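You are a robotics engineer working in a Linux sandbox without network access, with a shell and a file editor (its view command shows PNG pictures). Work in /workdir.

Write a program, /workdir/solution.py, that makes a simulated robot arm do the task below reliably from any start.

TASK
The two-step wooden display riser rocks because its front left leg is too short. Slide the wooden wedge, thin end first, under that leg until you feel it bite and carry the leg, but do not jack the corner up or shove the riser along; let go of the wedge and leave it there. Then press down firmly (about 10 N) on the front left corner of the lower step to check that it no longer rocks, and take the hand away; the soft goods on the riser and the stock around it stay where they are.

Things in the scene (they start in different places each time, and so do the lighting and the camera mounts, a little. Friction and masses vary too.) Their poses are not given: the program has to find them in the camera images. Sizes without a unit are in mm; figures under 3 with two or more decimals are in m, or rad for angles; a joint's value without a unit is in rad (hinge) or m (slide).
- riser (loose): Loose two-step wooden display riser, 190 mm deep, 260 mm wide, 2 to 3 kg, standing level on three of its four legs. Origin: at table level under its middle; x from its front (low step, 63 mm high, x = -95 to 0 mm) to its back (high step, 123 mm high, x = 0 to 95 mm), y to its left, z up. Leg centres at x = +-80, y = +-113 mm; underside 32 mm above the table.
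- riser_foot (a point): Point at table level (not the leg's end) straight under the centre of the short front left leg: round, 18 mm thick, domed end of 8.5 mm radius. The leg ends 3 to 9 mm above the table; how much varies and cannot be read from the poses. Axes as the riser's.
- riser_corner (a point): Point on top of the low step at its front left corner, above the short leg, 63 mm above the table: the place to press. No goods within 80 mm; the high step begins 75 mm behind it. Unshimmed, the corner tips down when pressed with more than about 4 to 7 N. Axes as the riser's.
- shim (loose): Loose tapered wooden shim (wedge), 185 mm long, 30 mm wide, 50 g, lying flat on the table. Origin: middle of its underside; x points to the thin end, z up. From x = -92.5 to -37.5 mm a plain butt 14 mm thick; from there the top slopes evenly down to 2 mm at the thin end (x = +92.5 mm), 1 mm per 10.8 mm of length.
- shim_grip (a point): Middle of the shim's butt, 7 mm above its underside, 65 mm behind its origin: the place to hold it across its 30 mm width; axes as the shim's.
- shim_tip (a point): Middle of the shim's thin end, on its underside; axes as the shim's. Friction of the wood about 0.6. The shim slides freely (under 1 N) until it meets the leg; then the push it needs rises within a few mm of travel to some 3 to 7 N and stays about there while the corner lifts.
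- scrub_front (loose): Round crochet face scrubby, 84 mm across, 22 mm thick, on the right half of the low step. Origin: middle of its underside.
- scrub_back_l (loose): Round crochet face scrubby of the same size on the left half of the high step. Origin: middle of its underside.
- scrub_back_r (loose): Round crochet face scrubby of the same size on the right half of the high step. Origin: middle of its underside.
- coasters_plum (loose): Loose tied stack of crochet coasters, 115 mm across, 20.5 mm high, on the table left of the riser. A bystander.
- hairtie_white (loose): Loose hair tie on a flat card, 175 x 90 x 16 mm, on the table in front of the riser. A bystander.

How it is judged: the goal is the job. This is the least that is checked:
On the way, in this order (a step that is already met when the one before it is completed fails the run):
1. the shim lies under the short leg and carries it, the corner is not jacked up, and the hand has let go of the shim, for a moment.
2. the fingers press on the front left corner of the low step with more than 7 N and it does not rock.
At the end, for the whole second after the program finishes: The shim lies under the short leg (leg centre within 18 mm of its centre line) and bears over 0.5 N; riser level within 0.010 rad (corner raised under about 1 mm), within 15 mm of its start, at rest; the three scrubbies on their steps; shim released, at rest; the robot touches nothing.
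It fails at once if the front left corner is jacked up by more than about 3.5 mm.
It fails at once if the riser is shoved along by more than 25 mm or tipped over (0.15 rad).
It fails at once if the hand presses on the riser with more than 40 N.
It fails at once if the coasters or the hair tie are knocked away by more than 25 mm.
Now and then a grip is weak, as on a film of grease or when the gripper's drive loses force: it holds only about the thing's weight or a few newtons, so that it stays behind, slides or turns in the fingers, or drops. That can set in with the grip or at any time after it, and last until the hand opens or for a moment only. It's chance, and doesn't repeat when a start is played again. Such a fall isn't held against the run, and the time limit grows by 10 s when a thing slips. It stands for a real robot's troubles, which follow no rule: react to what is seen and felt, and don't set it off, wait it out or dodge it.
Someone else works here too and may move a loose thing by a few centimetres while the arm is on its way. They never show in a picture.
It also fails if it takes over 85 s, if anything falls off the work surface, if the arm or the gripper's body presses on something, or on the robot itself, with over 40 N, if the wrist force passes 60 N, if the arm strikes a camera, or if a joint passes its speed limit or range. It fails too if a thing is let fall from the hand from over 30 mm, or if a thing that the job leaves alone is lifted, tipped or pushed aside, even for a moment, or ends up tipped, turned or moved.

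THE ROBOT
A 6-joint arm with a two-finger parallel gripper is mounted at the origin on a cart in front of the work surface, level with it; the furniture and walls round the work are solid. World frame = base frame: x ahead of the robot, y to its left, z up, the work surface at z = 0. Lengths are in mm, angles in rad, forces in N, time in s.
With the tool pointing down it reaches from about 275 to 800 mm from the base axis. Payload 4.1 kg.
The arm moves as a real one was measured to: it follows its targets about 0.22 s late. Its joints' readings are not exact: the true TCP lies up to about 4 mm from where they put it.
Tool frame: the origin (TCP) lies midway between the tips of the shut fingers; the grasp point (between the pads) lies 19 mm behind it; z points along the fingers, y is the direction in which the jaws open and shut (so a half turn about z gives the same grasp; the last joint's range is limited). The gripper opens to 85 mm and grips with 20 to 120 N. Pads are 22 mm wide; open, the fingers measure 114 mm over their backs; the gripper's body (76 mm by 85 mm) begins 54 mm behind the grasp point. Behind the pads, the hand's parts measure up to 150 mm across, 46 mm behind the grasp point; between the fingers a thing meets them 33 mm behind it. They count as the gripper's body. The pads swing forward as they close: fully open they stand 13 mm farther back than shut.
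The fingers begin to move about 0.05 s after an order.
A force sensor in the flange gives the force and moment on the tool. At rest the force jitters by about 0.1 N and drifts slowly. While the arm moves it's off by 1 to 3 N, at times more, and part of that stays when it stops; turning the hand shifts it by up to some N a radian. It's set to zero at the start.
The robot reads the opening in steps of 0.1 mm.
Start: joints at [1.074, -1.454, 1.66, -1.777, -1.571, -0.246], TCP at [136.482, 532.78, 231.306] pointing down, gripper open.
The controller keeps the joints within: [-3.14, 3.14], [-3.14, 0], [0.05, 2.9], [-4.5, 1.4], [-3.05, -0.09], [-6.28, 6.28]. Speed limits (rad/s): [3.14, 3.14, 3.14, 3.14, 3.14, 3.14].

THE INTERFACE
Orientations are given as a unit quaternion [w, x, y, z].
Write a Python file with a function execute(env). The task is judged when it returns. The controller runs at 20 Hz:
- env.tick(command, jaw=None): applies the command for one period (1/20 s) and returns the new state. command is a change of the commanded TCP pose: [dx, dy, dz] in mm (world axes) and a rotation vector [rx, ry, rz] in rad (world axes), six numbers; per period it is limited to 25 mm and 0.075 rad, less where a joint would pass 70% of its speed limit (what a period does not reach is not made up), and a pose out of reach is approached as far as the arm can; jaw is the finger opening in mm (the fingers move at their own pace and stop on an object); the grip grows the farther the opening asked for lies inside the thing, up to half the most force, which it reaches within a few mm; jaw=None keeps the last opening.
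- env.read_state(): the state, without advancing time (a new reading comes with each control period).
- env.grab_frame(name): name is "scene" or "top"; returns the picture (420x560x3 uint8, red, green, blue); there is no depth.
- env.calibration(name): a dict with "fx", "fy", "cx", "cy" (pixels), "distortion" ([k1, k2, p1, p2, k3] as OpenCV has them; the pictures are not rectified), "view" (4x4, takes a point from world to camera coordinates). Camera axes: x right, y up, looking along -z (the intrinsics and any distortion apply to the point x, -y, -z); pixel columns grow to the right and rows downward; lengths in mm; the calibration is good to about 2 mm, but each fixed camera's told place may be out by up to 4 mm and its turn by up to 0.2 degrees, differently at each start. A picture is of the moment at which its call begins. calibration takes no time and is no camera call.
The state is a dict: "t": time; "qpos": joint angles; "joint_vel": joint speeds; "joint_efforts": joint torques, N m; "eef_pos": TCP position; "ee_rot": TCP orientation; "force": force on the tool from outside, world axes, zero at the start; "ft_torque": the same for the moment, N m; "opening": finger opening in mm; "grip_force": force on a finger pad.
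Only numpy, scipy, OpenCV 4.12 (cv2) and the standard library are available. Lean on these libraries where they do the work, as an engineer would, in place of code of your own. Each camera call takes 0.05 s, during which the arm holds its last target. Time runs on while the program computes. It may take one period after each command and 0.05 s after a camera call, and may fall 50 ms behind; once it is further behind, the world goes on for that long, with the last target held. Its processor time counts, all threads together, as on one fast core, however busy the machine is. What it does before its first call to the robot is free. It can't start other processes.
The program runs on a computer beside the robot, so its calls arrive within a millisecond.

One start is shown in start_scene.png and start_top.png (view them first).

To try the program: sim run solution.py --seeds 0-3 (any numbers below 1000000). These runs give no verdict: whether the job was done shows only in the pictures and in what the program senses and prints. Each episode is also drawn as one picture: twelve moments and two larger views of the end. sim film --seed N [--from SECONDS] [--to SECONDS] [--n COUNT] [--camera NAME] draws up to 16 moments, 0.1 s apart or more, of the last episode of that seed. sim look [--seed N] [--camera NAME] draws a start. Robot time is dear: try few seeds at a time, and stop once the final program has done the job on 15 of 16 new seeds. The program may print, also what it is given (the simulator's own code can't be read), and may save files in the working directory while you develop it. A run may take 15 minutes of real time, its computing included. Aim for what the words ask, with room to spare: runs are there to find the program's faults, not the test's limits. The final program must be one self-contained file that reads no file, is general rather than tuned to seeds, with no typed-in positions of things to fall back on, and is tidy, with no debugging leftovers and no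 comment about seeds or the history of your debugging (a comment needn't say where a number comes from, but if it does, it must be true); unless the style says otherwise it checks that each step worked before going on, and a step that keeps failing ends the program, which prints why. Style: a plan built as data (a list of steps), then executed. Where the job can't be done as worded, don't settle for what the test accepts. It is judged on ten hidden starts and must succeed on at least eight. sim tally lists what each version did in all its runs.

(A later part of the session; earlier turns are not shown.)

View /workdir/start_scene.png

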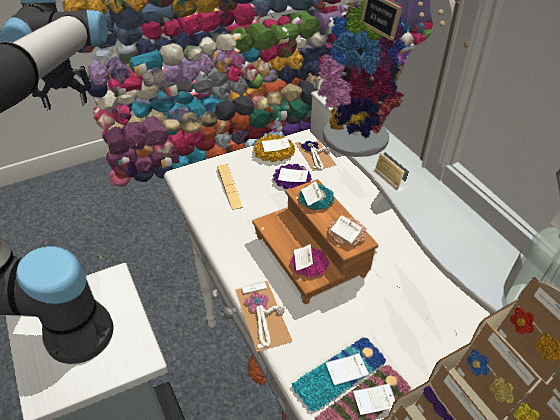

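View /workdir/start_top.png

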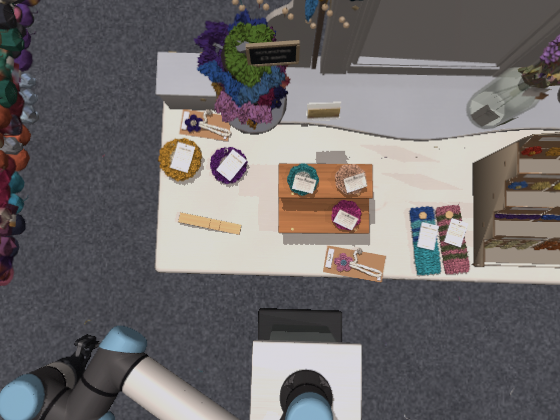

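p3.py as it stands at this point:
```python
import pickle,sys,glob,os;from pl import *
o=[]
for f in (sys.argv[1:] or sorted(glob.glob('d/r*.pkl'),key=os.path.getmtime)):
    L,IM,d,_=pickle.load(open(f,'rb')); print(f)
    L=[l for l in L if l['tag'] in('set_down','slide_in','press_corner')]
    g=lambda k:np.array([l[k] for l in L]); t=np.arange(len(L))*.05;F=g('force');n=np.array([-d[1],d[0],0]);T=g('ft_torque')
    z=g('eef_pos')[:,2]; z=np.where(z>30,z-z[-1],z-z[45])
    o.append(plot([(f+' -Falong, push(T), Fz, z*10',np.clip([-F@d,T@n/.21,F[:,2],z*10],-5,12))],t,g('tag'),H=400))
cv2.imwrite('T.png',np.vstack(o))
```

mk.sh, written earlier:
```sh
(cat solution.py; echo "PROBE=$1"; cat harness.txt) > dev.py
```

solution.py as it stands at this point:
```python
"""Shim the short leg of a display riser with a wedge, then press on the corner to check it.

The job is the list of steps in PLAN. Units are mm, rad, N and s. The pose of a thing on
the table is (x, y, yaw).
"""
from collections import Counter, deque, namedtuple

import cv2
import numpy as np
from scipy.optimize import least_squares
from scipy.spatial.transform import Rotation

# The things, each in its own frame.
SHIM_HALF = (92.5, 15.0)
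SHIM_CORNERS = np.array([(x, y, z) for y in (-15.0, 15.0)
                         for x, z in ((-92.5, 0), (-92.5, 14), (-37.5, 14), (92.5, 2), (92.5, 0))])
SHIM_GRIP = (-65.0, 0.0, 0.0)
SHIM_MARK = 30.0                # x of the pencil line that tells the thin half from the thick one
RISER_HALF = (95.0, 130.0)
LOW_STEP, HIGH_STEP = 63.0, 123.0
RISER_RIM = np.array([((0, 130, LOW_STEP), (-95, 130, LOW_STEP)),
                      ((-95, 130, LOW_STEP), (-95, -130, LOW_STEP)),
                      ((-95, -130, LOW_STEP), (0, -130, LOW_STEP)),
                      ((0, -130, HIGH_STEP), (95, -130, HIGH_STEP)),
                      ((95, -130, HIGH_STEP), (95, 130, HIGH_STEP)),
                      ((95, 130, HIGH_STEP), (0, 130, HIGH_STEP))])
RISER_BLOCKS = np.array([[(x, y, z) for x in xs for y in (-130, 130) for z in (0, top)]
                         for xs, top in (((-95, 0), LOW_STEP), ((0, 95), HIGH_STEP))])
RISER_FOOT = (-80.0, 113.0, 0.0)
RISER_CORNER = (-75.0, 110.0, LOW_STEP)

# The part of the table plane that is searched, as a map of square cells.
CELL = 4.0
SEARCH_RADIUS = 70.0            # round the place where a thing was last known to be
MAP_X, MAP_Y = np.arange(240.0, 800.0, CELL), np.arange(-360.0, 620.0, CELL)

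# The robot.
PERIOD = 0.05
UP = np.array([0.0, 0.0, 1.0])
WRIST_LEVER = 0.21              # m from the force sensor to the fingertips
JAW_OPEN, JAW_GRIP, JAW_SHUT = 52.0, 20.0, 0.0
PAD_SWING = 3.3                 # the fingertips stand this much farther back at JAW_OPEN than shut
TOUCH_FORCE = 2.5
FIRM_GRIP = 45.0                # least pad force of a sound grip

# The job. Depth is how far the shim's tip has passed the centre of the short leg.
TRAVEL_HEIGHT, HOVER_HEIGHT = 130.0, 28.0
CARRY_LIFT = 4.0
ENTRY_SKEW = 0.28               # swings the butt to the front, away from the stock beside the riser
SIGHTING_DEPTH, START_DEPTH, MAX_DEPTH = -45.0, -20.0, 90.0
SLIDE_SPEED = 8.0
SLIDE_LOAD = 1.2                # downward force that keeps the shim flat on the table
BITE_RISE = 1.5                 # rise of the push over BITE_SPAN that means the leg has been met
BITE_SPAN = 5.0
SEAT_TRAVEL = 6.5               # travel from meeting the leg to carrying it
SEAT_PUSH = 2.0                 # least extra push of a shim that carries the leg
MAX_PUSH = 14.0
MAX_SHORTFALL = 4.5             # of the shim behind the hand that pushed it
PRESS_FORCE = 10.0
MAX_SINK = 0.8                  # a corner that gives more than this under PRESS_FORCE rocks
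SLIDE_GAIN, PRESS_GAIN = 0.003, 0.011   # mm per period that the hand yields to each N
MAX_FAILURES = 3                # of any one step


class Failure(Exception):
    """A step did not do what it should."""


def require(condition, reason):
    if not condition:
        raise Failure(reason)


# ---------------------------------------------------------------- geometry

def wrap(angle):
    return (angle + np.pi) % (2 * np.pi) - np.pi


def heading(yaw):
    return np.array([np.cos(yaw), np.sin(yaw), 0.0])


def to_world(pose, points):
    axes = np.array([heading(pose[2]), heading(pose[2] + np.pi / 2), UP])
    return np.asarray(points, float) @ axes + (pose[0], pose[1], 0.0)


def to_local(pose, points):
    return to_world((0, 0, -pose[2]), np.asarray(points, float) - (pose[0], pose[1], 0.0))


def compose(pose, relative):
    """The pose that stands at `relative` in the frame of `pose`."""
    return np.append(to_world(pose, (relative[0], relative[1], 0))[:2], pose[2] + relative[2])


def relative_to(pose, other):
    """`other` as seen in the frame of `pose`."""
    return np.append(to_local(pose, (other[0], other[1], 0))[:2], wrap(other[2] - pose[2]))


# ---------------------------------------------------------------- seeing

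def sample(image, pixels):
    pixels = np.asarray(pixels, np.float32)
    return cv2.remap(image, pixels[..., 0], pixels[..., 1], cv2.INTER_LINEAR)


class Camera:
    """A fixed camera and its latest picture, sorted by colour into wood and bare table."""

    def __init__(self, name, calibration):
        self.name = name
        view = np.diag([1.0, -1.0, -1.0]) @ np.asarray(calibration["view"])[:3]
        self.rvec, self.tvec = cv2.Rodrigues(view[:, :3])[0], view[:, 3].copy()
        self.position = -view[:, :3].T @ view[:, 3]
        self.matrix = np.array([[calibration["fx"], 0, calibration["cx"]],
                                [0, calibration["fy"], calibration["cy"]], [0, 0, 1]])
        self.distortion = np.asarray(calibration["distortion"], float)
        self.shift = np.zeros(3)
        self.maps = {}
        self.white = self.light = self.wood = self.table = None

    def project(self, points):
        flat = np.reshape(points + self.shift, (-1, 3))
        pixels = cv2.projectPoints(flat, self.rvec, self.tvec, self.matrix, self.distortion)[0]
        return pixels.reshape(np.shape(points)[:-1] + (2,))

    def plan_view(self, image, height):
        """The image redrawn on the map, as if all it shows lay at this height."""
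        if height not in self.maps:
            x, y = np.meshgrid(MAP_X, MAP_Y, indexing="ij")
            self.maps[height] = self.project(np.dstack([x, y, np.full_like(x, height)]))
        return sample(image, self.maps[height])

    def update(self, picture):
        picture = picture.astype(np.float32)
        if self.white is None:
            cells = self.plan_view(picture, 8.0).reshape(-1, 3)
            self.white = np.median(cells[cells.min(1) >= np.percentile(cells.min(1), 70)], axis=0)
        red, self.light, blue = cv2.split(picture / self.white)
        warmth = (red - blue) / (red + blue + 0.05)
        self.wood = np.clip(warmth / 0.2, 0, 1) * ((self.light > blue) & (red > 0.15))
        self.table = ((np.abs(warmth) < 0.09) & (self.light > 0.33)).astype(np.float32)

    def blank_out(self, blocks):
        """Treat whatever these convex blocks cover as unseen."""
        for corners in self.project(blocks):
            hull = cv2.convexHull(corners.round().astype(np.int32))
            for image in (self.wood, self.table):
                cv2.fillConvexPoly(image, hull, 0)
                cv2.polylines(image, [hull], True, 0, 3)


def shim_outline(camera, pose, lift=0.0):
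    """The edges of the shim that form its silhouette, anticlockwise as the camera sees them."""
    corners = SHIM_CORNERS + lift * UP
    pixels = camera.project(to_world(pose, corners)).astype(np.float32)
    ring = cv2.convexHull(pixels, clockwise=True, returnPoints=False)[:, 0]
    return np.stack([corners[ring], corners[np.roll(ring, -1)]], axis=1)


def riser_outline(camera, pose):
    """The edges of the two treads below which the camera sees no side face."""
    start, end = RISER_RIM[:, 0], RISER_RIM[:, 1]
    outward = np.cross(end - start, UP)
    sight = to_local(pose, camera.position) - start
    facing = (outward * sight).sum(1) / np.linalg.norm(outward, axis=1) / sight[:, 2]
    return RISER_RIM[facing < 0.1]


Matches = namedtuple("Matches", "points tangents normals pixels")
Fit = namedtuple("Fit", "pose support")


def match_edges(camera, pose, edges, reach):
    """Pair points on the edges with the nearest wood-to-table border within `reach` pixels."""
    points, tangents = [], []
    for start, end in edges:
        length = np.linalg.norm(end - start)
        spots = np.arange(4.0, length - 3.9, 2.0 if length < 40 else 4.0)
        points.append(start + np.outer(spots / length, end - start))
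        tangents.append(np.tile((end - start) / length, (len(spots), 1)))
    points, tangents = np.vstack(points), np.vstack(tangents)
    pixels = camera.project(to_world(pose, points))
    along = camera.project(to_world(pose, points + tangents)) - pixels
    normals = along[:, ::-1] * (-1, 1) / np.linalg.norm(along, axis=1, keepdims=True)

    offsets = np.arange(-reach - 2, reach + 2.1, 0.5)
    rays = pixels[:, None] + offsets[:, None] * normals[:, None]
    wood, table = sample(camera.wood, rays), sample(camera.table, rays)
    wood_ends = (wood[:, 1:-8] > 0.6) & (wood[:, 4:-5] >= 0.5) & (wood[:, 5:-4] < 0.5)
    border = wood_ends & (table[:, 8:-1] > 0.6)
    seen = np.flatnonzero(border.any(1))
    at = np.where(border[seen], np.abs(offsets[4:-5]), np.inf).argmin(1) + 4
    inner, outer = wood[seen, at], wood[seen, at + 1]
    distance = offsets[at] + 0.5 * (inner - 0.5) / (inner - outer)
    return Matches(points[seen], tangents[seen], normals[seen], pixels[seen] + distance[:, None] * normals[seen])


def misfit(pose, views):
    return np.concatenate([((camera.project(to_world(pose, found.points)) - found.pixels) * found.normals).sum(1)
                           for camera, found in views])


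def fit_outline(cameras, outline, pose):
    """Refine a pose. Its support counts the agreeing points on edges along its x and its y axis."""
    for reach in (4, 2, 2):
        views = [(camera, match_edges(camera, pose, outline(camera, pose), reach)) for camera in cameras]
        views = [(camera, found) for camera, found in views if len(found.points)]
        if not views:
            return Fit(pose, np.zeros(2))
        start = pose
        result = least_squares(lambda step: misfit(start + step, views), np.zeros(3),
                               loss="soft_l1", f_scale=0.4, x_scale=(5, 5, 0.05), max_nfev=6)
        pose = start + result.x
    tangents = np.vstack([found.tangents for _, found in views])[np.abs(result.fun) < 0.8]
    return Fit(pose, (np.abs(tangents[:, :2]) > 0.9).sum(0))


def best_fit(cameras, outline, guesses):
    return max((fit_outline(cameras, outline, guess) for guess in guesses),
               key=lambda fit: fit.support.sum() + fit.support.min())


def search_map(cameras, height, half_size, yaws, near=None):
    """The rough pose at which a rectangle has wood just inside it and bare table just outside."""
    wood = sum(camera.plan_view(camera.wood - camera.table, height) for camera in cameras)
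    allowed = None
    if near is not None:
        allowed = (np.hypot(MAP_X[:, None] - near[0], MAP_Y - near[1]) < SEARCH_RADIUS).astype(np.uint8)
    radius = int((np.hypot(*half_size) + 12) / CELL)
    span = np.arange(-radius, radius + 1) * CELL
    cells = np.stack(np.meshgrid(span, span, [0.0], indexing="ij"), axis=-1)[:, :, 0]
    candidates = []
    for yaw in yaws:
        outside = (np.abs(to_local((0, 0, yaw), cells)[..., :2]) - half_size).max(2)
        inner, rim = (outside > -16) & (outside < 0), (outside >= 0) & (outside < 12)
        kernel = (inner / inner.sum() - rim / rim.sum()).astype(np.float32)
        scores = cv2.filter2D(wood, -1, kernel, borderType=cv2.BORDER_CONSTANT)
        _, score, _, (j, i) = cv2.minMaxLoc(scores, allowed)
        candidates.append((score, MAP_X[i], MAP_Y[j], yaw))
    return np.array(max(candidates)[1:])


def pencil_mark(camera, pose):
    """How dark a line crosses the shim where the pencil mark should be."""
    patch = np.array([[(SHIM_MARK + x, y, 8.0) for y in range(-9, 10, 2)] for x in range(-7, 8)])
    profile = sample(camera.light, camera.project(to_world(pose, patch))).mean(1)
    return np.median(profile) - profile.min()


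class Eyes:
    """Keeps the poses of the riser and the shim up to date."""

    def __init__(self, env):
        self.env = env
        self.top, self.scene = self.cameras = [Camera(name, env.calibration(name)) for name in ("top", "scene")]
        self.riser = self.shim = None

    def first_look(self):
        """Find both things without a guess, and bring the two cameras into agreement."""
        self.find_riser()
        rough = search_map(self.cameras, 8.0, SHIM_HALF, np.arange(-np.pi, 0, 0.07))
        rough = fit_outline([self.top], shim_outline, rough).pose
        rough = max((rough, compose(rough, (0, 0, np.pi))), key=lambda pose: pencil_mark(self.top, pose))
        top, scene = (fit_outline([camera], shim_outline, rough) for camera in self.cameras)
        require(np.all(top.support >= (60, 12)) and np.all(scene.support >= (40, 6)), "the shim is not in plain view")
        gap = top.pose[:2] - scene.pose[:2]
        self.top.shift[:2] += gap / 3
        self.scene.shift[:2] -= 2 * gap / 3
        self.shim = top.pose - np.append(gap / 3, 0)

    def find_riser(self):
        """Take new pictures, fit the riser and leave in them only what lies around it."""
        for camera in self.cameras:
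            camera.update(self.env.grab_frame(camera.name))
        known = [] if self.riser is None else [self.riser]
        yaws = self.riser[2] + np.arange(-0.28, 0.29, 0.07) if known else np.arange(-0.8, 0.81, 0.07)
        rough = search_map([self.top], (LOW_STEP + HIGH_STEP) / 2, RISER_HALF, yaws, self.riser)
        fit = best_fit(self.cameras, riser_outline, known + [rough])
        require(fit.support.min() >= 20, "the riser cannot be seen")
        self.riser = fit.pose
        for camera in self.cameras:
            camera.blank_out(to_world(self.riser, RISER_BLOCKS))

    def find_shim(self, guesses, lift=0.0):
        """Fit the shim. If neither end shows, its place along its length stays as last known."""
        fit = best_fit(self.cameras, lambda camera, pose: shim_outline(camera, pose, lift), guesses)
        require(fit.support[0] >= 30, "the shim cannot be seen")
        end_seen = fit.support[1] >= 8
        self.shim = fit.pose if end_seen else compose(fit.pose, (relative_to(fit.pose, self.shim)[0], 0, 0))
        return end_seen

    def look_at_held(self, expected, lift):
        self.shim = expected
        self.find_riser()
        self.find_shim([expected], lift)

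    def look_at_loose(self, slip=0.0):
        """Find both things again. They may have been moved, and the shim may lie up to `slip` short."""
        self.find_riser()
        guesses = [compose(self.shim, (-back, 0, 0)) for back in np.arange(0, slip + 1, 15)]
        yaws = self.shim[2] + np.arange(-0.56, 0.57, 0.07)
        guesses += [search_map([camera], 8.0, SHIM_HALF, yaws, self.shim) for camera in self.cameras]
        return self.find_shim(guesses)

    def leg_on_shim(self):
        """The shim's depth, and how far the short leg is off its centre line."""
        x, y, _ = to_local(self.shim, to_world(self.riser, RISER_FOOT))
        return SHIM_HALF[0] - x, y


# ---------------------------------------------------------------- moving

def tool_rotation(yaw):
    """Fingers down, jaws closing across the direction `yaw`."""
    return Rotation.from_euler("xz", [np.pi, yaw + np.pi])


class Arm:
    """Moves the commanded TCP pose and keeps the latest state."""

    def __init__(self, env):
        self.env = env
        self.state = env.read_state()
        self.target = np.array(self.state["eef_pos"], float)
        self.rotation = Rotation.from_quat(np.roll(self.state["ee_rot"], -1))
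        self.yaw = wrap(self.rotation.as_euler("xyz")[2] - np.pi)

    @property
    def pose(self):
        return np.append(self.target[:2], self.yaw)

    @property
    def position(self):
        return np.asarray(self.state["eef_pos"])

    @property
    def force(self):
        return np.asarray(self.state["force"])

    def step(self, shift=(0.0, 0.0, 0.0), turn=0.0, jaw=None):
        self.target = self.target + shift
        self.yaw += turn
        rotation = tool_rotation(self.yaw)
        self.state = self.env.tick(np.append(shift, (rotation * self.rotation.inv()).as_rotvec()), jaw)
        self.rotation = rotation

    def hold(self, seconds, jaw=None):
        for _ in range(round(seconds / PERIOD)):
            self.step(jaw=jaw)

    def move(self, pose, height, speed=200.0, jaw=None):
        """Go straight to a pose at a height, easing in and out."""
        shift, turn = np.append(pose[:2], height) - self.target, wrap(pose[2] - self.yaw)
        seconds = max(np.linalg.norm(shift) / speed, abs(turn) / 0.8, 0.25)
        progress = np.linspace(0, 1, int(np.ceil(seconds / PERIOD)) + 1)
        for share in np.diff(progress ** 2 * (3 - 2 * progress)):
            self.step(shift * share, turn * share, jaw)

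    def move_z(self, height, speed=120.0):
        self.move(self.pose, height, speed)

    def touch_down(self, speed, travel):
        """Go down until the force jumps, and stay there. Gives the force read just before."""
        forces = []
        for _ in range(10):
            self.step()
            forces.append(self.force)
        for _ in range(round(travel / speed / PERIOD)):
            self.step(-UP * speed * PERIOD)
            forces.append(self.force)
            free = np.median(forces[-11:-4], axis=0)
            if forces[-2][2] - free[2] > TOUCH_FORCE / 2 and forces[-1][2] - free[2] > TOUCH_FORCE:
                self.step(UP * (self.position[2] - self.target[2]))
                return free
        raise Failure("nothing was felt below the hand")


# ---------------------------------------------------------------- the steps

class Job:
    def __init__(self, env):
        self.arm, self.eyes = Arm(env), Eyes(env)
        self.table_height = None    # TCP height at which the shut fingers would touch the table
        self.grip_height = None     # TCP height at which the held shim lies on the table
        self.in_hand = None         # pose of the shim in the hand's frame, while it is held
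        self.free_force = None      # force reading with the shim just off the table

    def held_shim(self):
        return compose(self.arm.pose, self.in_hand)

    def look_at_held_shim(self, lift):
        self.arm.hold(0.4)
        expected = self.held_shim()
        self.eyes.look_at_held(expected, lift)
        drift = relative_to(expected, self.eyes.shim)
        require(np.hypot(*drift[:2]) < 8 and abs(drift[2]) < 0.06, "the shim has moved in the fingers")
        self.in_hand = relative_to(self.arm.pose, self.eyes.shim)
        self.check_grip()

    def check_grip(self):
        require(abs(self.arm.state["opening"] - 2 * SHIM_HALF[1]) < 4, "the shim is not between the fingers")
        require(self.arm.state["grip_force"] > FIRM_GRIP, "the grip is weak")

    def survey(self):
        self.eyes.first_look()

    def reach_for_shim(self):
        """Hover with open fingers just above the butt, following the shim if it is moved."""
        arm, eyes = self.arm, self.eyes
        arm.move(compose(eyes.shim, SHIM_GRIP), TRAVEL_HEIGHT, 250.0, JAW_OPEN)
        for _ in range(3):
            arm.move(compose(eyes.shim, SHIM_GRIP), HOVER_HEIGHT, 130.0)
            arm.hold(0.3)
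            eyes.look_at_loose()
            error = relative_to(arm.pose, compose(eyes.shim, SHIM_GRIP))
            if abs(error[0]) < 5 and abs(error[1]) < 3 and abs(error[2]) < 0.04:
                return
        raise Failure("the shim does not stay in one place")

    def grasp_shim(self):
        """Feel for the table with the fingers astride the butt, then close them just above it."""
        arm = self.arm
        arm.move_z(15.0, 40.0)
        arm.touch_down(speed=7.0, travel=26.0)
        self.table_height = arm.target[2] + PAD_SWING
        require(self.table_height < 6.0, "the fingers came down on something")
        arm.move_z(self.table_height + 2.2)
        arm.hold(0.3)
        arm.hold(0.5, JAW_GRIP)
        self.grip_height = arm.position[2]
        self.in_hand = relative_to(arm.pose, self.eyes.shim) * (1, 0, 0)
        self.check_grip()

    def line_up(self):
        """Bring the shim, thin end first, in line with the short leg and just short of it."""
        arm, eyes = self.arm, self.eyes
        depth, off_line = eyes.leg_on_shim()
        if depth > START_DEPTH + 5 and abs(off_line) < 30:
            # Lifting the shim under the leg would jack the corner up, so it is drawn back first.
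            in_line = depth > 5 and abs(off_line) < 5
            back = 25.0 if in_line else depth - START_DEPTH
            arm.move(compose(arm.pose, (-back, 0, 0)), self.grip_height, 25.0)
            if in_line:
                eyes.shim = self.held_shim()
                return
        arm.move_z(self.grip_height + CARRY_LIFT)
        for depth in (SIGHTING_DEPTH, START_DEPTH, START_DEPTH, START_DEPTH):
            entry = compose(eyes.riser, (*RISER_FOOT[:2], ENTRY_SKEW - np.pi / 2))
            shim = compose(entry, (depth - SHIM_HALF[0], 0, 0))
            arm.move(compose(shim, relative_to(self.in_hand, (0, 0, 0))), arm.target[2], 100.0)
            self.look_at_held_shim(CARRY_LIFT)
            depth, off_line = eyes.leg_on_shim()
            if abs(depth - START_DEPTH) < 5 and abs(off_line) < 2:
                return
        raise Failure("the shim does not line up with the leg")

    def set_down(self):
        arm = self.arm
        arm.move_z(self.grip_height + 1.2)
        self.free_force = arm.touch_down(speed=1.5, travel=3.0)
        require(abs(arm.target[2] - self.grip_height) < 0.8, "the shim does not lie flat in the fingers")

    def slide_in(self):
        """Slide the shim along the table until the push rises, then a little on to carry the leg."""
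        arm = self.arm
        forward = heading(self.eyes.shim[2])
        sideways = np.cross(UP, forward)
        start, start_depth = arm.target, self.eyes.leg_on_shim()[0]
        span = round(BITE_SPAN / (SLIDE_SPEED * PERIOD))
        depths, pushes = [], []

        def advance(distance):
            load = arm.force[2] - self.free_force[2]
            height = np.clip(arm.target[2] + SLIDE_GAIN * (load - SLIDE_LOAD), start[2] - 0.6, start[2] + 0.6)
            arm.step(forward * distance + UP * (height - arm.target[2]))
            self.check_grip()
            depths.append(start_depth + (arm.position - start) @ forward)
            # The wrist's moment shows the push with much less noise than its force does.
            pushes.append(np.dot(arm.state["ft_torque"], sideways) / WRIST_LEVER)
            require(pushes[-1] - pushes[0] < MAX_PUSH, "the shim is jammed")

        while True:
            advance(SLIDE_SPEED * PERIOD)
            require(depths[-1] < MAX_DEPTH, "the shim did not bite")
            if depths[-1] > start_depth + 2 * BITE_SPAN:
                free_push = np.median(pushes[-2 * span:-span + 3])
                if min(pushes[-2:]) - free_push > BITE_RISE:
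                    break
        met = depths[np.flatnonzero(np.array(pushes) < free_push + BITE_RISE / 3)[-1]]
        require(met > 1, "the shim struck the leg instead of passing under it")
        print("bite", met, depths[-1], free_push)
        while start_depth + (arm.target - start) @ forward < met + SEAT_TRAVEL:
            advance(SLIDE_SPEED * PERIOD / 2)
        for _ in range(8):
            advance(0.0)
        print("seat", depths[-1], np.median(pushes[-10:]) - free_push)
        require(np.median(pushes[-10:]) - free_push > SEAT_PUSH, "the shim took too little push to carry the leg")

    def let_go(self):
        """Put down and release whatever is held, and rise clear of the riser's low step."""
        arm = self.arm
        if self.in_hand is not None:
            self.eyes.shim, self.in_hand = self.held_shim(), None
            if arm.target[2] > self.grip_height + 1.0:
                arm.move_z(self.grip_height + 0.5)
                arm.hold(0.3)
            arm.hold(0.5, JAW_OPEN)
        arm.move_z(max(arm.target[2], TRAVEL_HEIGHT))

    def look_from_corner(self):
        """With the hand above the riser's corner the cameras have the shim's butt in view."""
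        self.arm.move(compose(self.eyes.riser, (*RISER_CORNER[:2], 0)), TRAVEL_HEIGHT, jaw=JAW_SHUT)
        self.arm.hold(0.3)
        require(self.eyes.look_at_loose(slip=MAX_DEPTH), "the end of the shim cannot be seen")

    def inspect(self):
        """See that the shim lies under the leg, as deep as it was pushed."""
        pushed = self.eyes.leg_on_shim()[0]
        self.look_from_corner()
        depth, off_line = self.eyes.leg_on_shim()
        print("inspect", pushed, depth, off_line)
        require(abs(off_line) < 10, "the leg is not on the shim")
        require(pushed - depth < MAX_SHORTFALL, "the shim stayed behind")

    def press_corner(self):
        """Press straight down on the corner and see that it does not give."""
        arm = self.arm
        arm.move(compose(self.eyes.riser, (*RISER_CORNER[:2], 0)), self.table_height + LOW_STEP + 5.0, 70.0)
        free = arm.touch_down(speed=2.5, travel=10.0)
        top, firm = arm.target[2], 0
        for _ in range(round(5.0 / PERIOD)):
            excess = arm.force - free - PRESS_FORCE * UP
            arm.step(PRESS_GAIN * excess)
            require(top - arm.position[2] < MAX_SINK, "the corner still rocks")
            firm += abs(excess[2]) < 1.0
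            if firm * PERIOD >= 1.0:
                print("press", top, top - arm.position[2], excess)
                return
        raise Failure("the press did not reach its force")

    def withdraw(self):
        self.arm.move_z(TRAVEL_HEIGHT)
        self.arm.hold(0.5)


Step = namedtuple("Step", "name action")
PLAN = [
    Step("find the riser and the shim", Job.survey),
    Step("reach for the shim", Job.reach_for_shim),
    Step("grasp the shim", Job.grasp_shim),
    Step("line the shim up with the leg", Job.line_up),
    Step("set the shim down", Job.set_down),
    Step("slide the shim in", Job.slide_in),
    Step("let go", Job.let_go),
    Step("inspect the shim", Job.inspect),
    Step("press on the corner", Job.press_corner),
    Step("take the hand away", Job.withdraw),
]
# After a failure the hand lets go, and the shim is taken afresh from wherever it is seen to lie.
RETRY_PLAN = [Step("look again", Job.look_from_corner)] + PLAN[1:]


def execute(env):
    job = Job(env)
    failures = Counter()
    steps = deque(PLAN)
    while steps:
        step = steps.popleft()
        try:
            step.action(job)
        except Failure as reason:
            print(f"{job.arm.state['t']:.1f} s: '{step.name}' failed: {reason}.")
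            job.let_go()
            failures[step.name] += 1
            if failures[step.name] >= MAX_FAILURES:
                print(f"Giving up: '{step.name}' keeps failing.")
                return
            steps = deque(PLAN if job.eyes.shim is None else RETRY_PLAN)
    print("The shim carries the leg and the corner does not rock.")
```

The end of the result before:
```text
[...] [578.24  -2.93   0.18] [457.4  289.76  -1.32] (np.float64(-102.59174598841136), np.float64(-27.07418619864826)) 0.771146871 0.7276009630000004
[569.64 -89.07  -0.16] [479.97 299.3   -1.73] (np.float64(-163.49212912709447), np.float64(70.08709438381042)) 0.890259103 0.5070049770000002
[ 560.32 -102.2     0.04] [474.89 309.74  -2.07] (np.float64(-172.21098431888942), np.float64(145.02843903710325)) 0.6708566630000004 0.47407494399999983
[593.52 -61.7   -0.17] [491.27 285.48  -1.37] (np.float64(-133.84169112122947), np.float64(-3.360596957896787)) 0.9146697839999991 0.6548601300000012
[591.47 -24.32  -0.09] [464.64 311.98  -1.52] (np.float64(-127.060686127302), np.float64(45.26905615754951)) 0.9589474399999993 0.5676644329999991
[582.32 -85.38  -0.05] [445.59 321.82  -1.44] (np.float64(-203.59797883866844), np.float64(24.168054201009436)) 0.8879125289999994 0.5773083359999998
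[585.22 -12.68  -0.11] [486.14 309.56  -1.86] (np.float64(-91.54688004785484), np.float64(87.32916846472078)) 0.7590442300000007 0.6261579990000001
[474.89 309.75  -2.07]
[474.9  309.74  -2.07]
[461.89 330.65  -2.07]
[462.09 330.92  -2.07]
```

```bash
cd /workdir; python3 - <<'E'
s=open('solution.py').read()
def rep(a,b):
    global s
    assert s.count(a)==1,a
    s=s.replace(a,b)
rep("SHIM_GRIP = (-65.0, 0.0, 0.0)","SHIM_GRIP = -65.0               # x of the middle of the butt")
rep("        self.free_force = None ","        self.grip = np.array([SHIM_GRIP, 0.0, 0.0])     # pose of the hand in the shim's frame, to grasp it\n        self.free_force = None ")
s=s.replace("compose(eyes.shim, SHIM_GRIP)","compose(eyes.shim, self.grip)")
rep("        self.in_hand = relative_to(self.arm.pose, self.eyes.shim)\n        self.check_grip()\n",
"""        self.check_grip()
        self.in_hand = relative_to(self.arm.pose, self.eyes.shim)
        # The jaws centre the shim, so any offset seen across it is the error between arm and cameras.
        self.grip[1:] = relative_to(self.eyes.shim, self.arm.pose)[1:]
""")
rep("        self.in_hand = relative_to(arm.pose, self.eyes.shim) * (1, 0, 0)\n",
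"        along = relative_to(self.eyes.shim, arm.pose)[0]\n        self.in_hand = relative_to((along, *self.grip[1:]), (0, 0, 0))\n")
open('solution.py','w').write(s)
E
rm d/r*.pkl; sh mk.sh 1; time sim run dev.py --seeds 1,3,4,5; python3 p3.py
```

View /workdir/T.png

```text
seed 1: ran (49.79 s, 1.09 s of it while the program computed)
  peaks (forces smoothed over 0.04 s; joint_speed as a share of its limit): {'wrist_N': 20.84, 'joint_speed': 0.55}
  printed:
    id 45742897 [576.95  -1.34   0.18] [457.41 289.76  -1.32]
    PROBE 61.99
    setdown 0.1 table -0.5
    bite 24.188460453446503 26.07972885526567 1.4536140706781153
    seat 30.197766524429298 5.896131381912991
    inspect 30.789323552570053 30.04269056601393 0.031241430115396242
    PROBE 62.35
    press 62.28243979377815 0.231196763075026 [-0.29  0.07 -0.27]
    The shim carries the leg and the corner does not rock.
    support [(88, 142), (114, 154), (159, 35), (117, 154), (141, 19), (113, 154), (131, 0), (97, 138), (90, 24)]
seed 3: ran (50.92 s, 1.47 s of it while the program computed)
  peaks (forces smoothed over 0.04 s; joint_speed as a share of its limit): {'wrist_N': 17.99, 'joint_speed': 0.51}; upsets: ['shim was moved 25 mm at 2.3 s']
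  printed:
    id 47483097 [ 560.49 -102.22    0.03] [474.89 309.75  -2.07]
    PROBE 62.06
    setdown 0.19 table -0.52
    bite 9.845752777480548 12.120257634003181 0.5998457316924399
    seat 15.896803622980151 5.774433069976604
    inspect 16.4030751458519 16.317514901621166 -1.274639007156195
    PROBE 62.35
    press 62.33243971687862 0.2208528592582013 [-0.52  0.43  0.03]
    The shim carries the leg and the corner does not rock.
    support [(132, 159), (132, 167), (92, 24), (132, 167), (100, 24), (132, 167), (130, 20), (129, 167), (117, 0), (117, 142), (118, 24)]
seed 4: ran (52.72 s, 1.72 s of it while the program computed)
  peaks (forces smoothed over 0.04 s; joint_speed as a share of its limit): {'wrist_N': 18.84, 'joint_speed': 0.52}
  printed:
    id 49122854 [593.71 -61.93  -0.17] [491.27 285.47  -1.37]
    PROBE 62.0
    setdown 0.07 table -0.49
    bite 44.88115059511206 47.125318685394504 1.8362951010336914
    seat 50.8746371942711 5.268601979005242
    inspect 51.5681436735238 51.7948359167026 -0.9092193150611863
    PROBE 62.39
    press 62.32372310682808 0.2291870175731674 [-0.32  0.12 -0.58]
    The shim carries the leg and the corner does not rock.
    support [(117, 160), (109, 148), (151, 36), (108, 149), (134, 18), (107, 149), (124, 4), (86, 127), (74, 24)]
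seed 5: ran (48.48 s, 1.83 s of it while the program computed)
  peaks (forces smoothed over 0.04 s; joint_speed as a share of its limit): {'wrist_N': 19.4, 'joint_speed': 0.51}
  printed:
    id 46463119 [591.45 -24.26  -0.09] [464.62 311.99  -1.52]
    PROBE 61.97
    setdown 0.08 table -0.48
    bite 8.557882704009742 10.453632804506874 0.8468945362274939
    seat 14.588783189278303 5.511000898354488
    inspect 15.195492225257297 15.433478269042553 -0.8939532927170172
    PROBE 62.43
    press 62.39186270646044 0.28675913623404625 [-0.71  0.17 -0.13]
    The shim carries the leg and the corner does not rock.
    support [(114, 159), (118, 160), (120, 24), (120, 160), (131, 18), (116, 160), (119, 0), (99, 144), (113, 24)]
seed 1 drawn, picture: /workdir/pics/film_18_1.png
seed 3 drawn, picture: /workdir/pics/film_18_3.png
seed 4 drawn, picture: /workdir/pics/film_18_4.png
seed 5 drawn, picture: /workdir/pics/film_18_5.png
4 run
d/r46463119.pkl
d/r49122854.pkl
d/r45742897.pkl
d/r47483097.pkl

real	3m21.628s
user	0m0.032s
sys	0m0.013s
```

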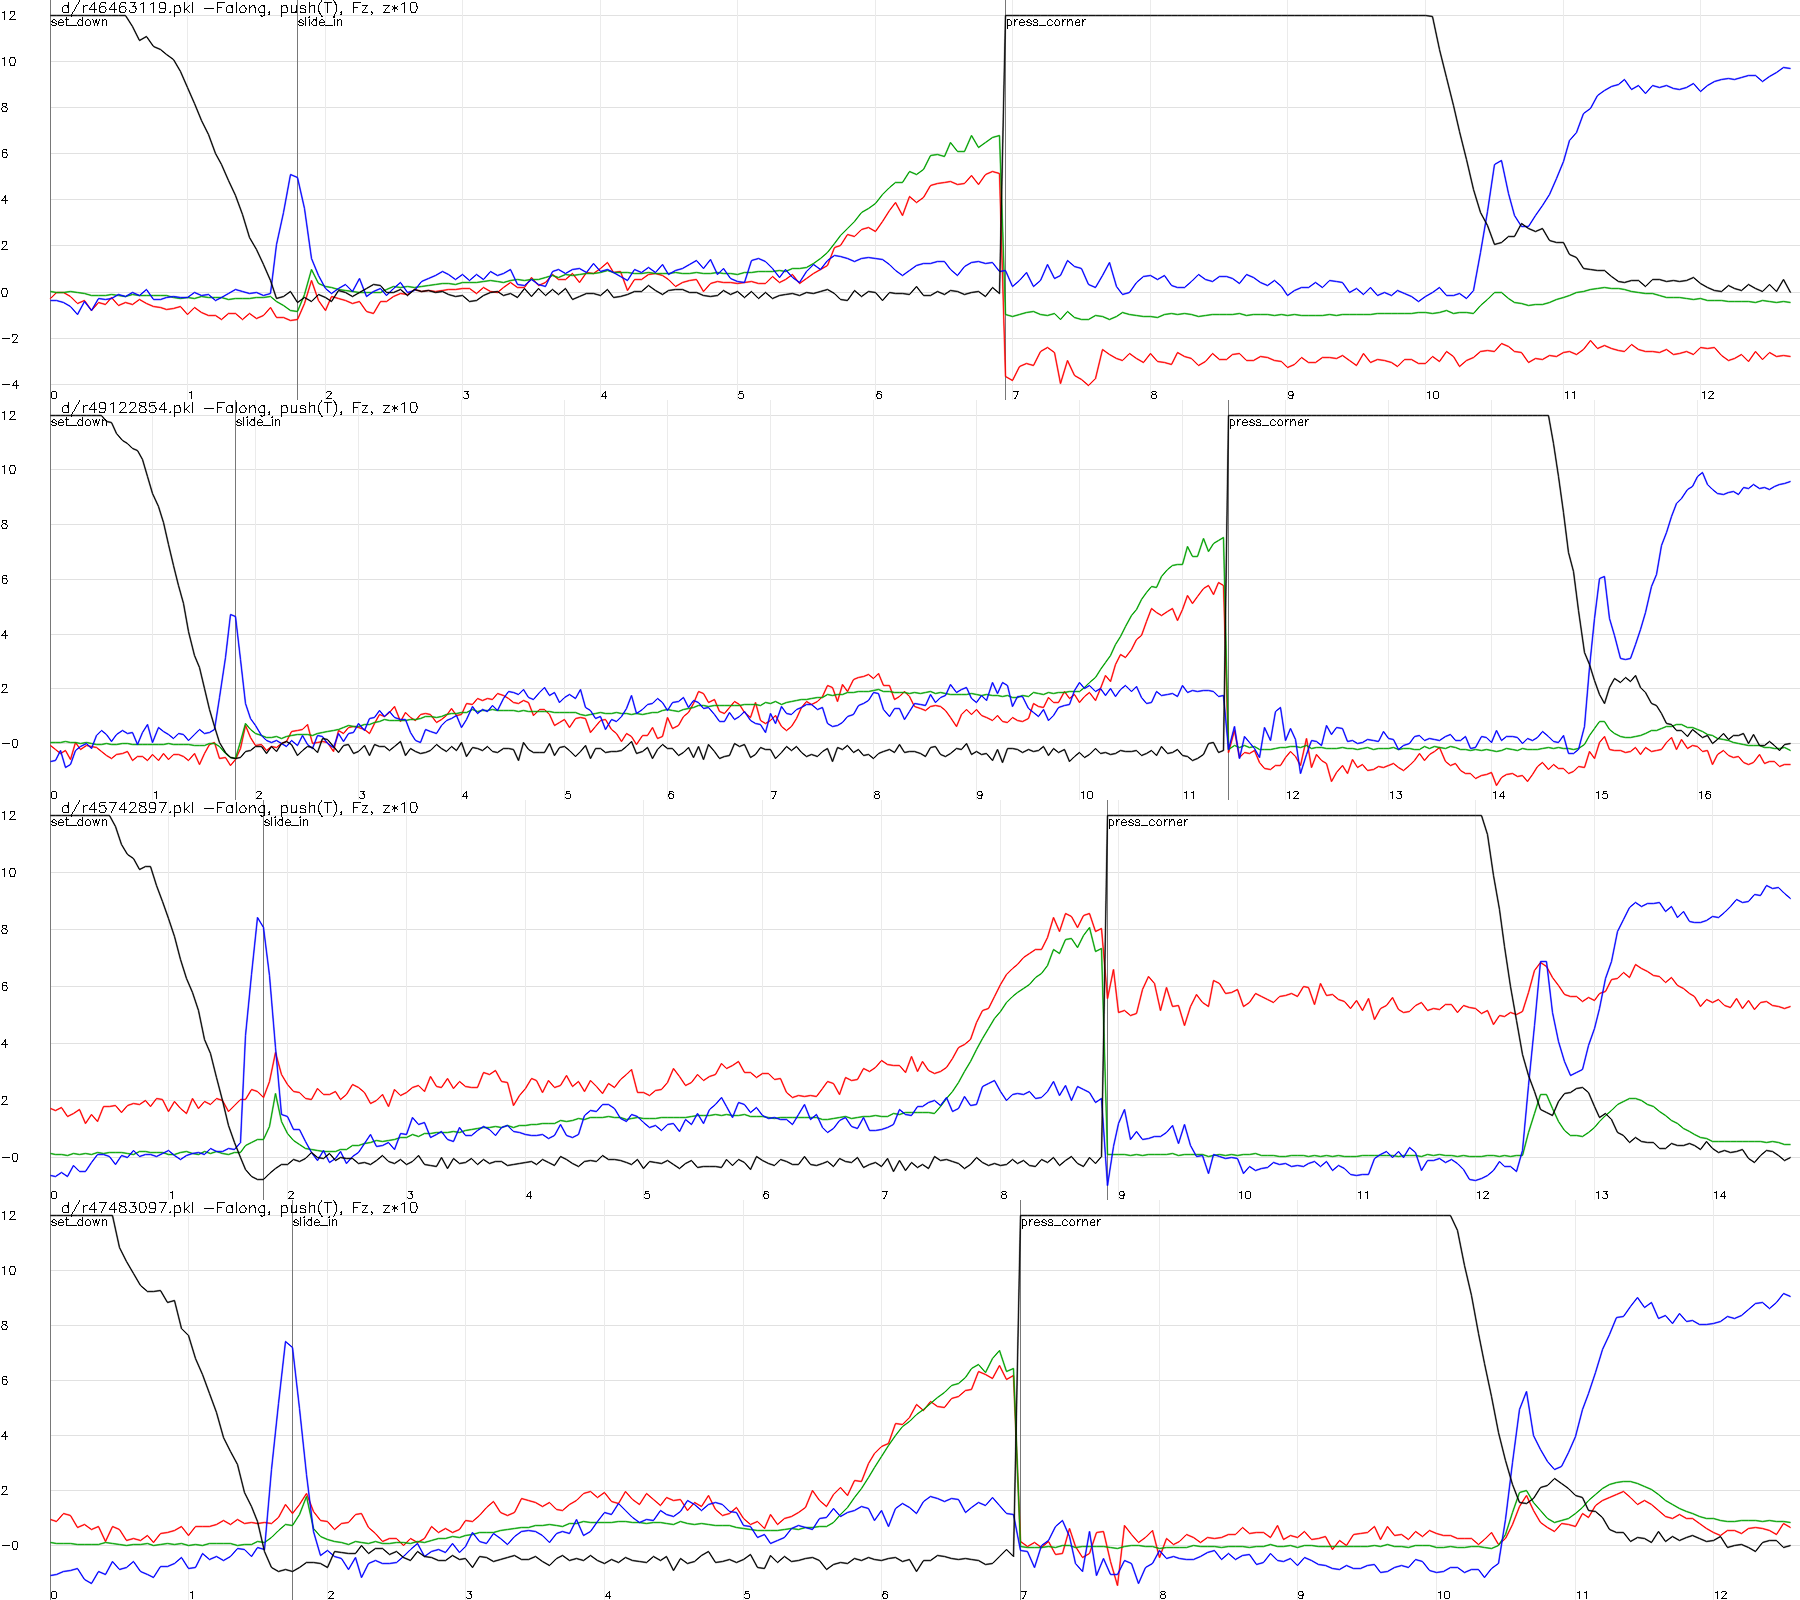

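```bash
cd /workdir; python3 - <<'E'
s=open('solution.py').read()
def rep(a,b):
    global s
    assert s.count(a)==1,a
    s=s.replace(a,b)
rep("SEAT_TRAVEL = 6.5 ","SEAT_TRAVEL = 6.0 ")
rep("MAX_SHORTFALL = 4.5 ","MAX_SHORTFALL = 4.0 ")
rep('''        print("bite", met, depths[-1], free_push)\n''','')
rep('''        print("seat", depths[-1], np.median(pushes[-10:]) - free_push)
        require(np.median(pushes[-10:]) - free_push > SEAT_PUSH, "the shim took too little push to carry the leg")
''','''        extra_push = np.median(pushes[-10:]) - free_push
        require(extra_push > SEAT_PUSH, "the shim took too little push to carry the leg")
        print(f"The shim bit at a depth of {met:.0f} mm and took {extra_push:.1f} N more to seat.")
''')
rep('''        print("inspect", pushed, depth, off_line)\n''','')
rep('''"the shim stayed behind")
''','''"the shim stayed behind")
        print(f"It lies {depth:.1f} mm deep (pushed to {pushed:.1f}), the leg {abs(off_line):.1f} mm off its middle.")
''')
rep('''            require(top - arm.position[2] < MAX_SINK, "the corner still rocks")''','''            sink = top - arm.position[2]
            require(sink < MAX_SINK, "the corner still rocks")''')
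rep('''print("press", top, top - arm.position[2], excess)''','''print(f"The corner gave {sink:.2f} mm under {PRESS_FORCE + excess[2]:.1f} N.")''')
open('solution.py','w').write(s)
E
sh mk.sh 0; cat >> dev.py <<'E'
_ex2=execute
def execute(env):
    st={'n':0}
    def slide(job):
        st['n']+=1; x=job.eyes.riser[0]; mode='deep' if abs(x-586.7)<1.5 else 'short' if abs(x-569.6)<1.5 else 'behind'
        st['mode']=mode; arm=job.arm; step=arm.step
        if st['n']==1 and mode!='deep':
            k=[0]
            def s2(shift=(0,0,0),turn=0.,jaw=None):
                k[0]+=1; loose=k[0]>(130 if mode=='short' else 60)
                step(shift,turn,31.5 if loose else jaw)
                if loose: arm.state=dict(arm.state,grip_force=60.)
            arm.step=s2
        try: Job.slide_in(job)
        except Failure as f:
            if mode!='short' or st['n']>1: raise
            print('suppressed',f)
        finally: arm.step=step
    def insp(job):
        if st['n']==1 and st['mode']=='short': return job.look_from_corner()
        Job.inspect(job)
        if st['n']==1 and st['mode']=='deep': raise Failure('injected')
        _probe(job)
    slide.__name__='slide_in';insp.__name__='inspect'
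    for P in (PLAN,RETRY_PLAN): P[:]=[Step(s.name,{Job.slide_in:slide,Job.inspect:insp}.get(s.action,s.action)) for s in P]
    _ex2(env)
E
rm d/r*.pkl; time sim run dev.py --seeds 0,2,4
```

```text
seed 0: ran (63.32 s, 2.12 s of it while the program computed)
  peaks (forces smoothed over 0.04 s; joint_speed as a share of its limit): {'wrist_N': 22.67, 'joint_speed': 0.41}
  printed:
    id 47062938 [586.82 -93.92  -0.2 ] [470.6  293.83  -2.04]
    setdown 0.05 table -0.51
    The shim bit at a depth of 58 mm and took 5.6 N more to seat.
    It lies 63.9 mm deep (pushed to 64.2), the leg 1.1 mm off its middle.
    27.9 s: 'inspect the shim' failed: injected.
    setdown 0.02 table -0.52
    The shim bit at a depth of 59 mm and took 5.4 N more to seat.
    It lies 63.4 mm deep (pushed to 65.4), the leg 1.3 mm off its middle.
    PROBE 62.3
    The corner gave 0.30 mm under 9.6 N.
    The shim carries the leg and the corner does not rock.
    support [(127, 128), (88, 166), (100, 24), (88, 166), (132, 19), (87, 166), (122, 3), (65, 144), (72, 24), (65, 144), (73, 24), (84, 161), (44, 8), (65, 145), (73, 24)]
seed 2: ran (74.36 s, 2.36 s of it while the program computed)
  peaks (forces smoothed over 0.04 s; joint_speed as a share of its limit): {'wrist_N': 24.46, 'joint_speed': 0.44}; upsets: ['shim was moved 19 mm at 2.0 s']
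  printed:
    id 47992992 [571.39 -89.85  -0.17] [479.98 299.29  -1.73]
    setdown 0.06 table -0.49
    suppressed the shim did not bite
    37.4 s: 'press on the corner' failed: the corner still rocks.
    setdown 0.01 table -0.5
    The shim bit at a depth of 46 mm and took 4.9 N more to seat.
    It lies 49.8 mm deep (pushed to 51.7), the leg 0.8 mm off its middle.
    PROBE 62.4
    The corner gave 0.20 mm under 9.6 N.
    The shim carries the leg and the corner does not rock.
    support [(127, 120), (126, 168), (120, 23), (126, 167), (109, 24), (126, 167), (133, 19), (124, 167), (122, 4), (105, 147), (98, 24), (107, 147), (100, 24), (124, 161), (85, 11), (108, 148), (81, 24)]
seed 4: ran (72.94 s, 2.24 s of it while the program computed)
  peaks (forces smoothed over 0.04 s; joint_speed as a share of its limit): {'wrist_N': 20.39, 'joint_speed': 0.45}
  printed:
    id 49122854 [593.72 -61.94  -0.17] [491.27 285.47  -1.37]
    setdown 0.07 table -0.48
    27.2 s: 'slide the shim in' failed: the shim did not bite.
    setdown 0.03 table -0.5
    The shim bit at a depth of 47 mm and took 4.6 N more to seat.
    It lies 51.3 mm deep (pushed to 52.6), the leg 0.4 mm off its middle.
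    PROBE 62.33
    The corner gave 0.26 mm under 9.7 N.
    The shim carries the leg and the corner does not rock.
    support [(117, 160), (109, 149), (151, 36), (109, 149), (134, 18), (108, 149), (122, 4), (82, 131), (122, 24), (106, 143), (111, 10), (108, 148), (137, 20), (107, 149), (123, 4), (84, 129), (76, 24)]
seed 0 drawn, picture: /workdir/pics/film_21_0.png
seed 2 drawn, picture: /workdir/pics/film_21_2.png
seed 4 drawn, picture: /workdir/pics/film_21_4.png
3 run

real	3m13.903s
user	0m0.038s
sys	0m0.011s
```

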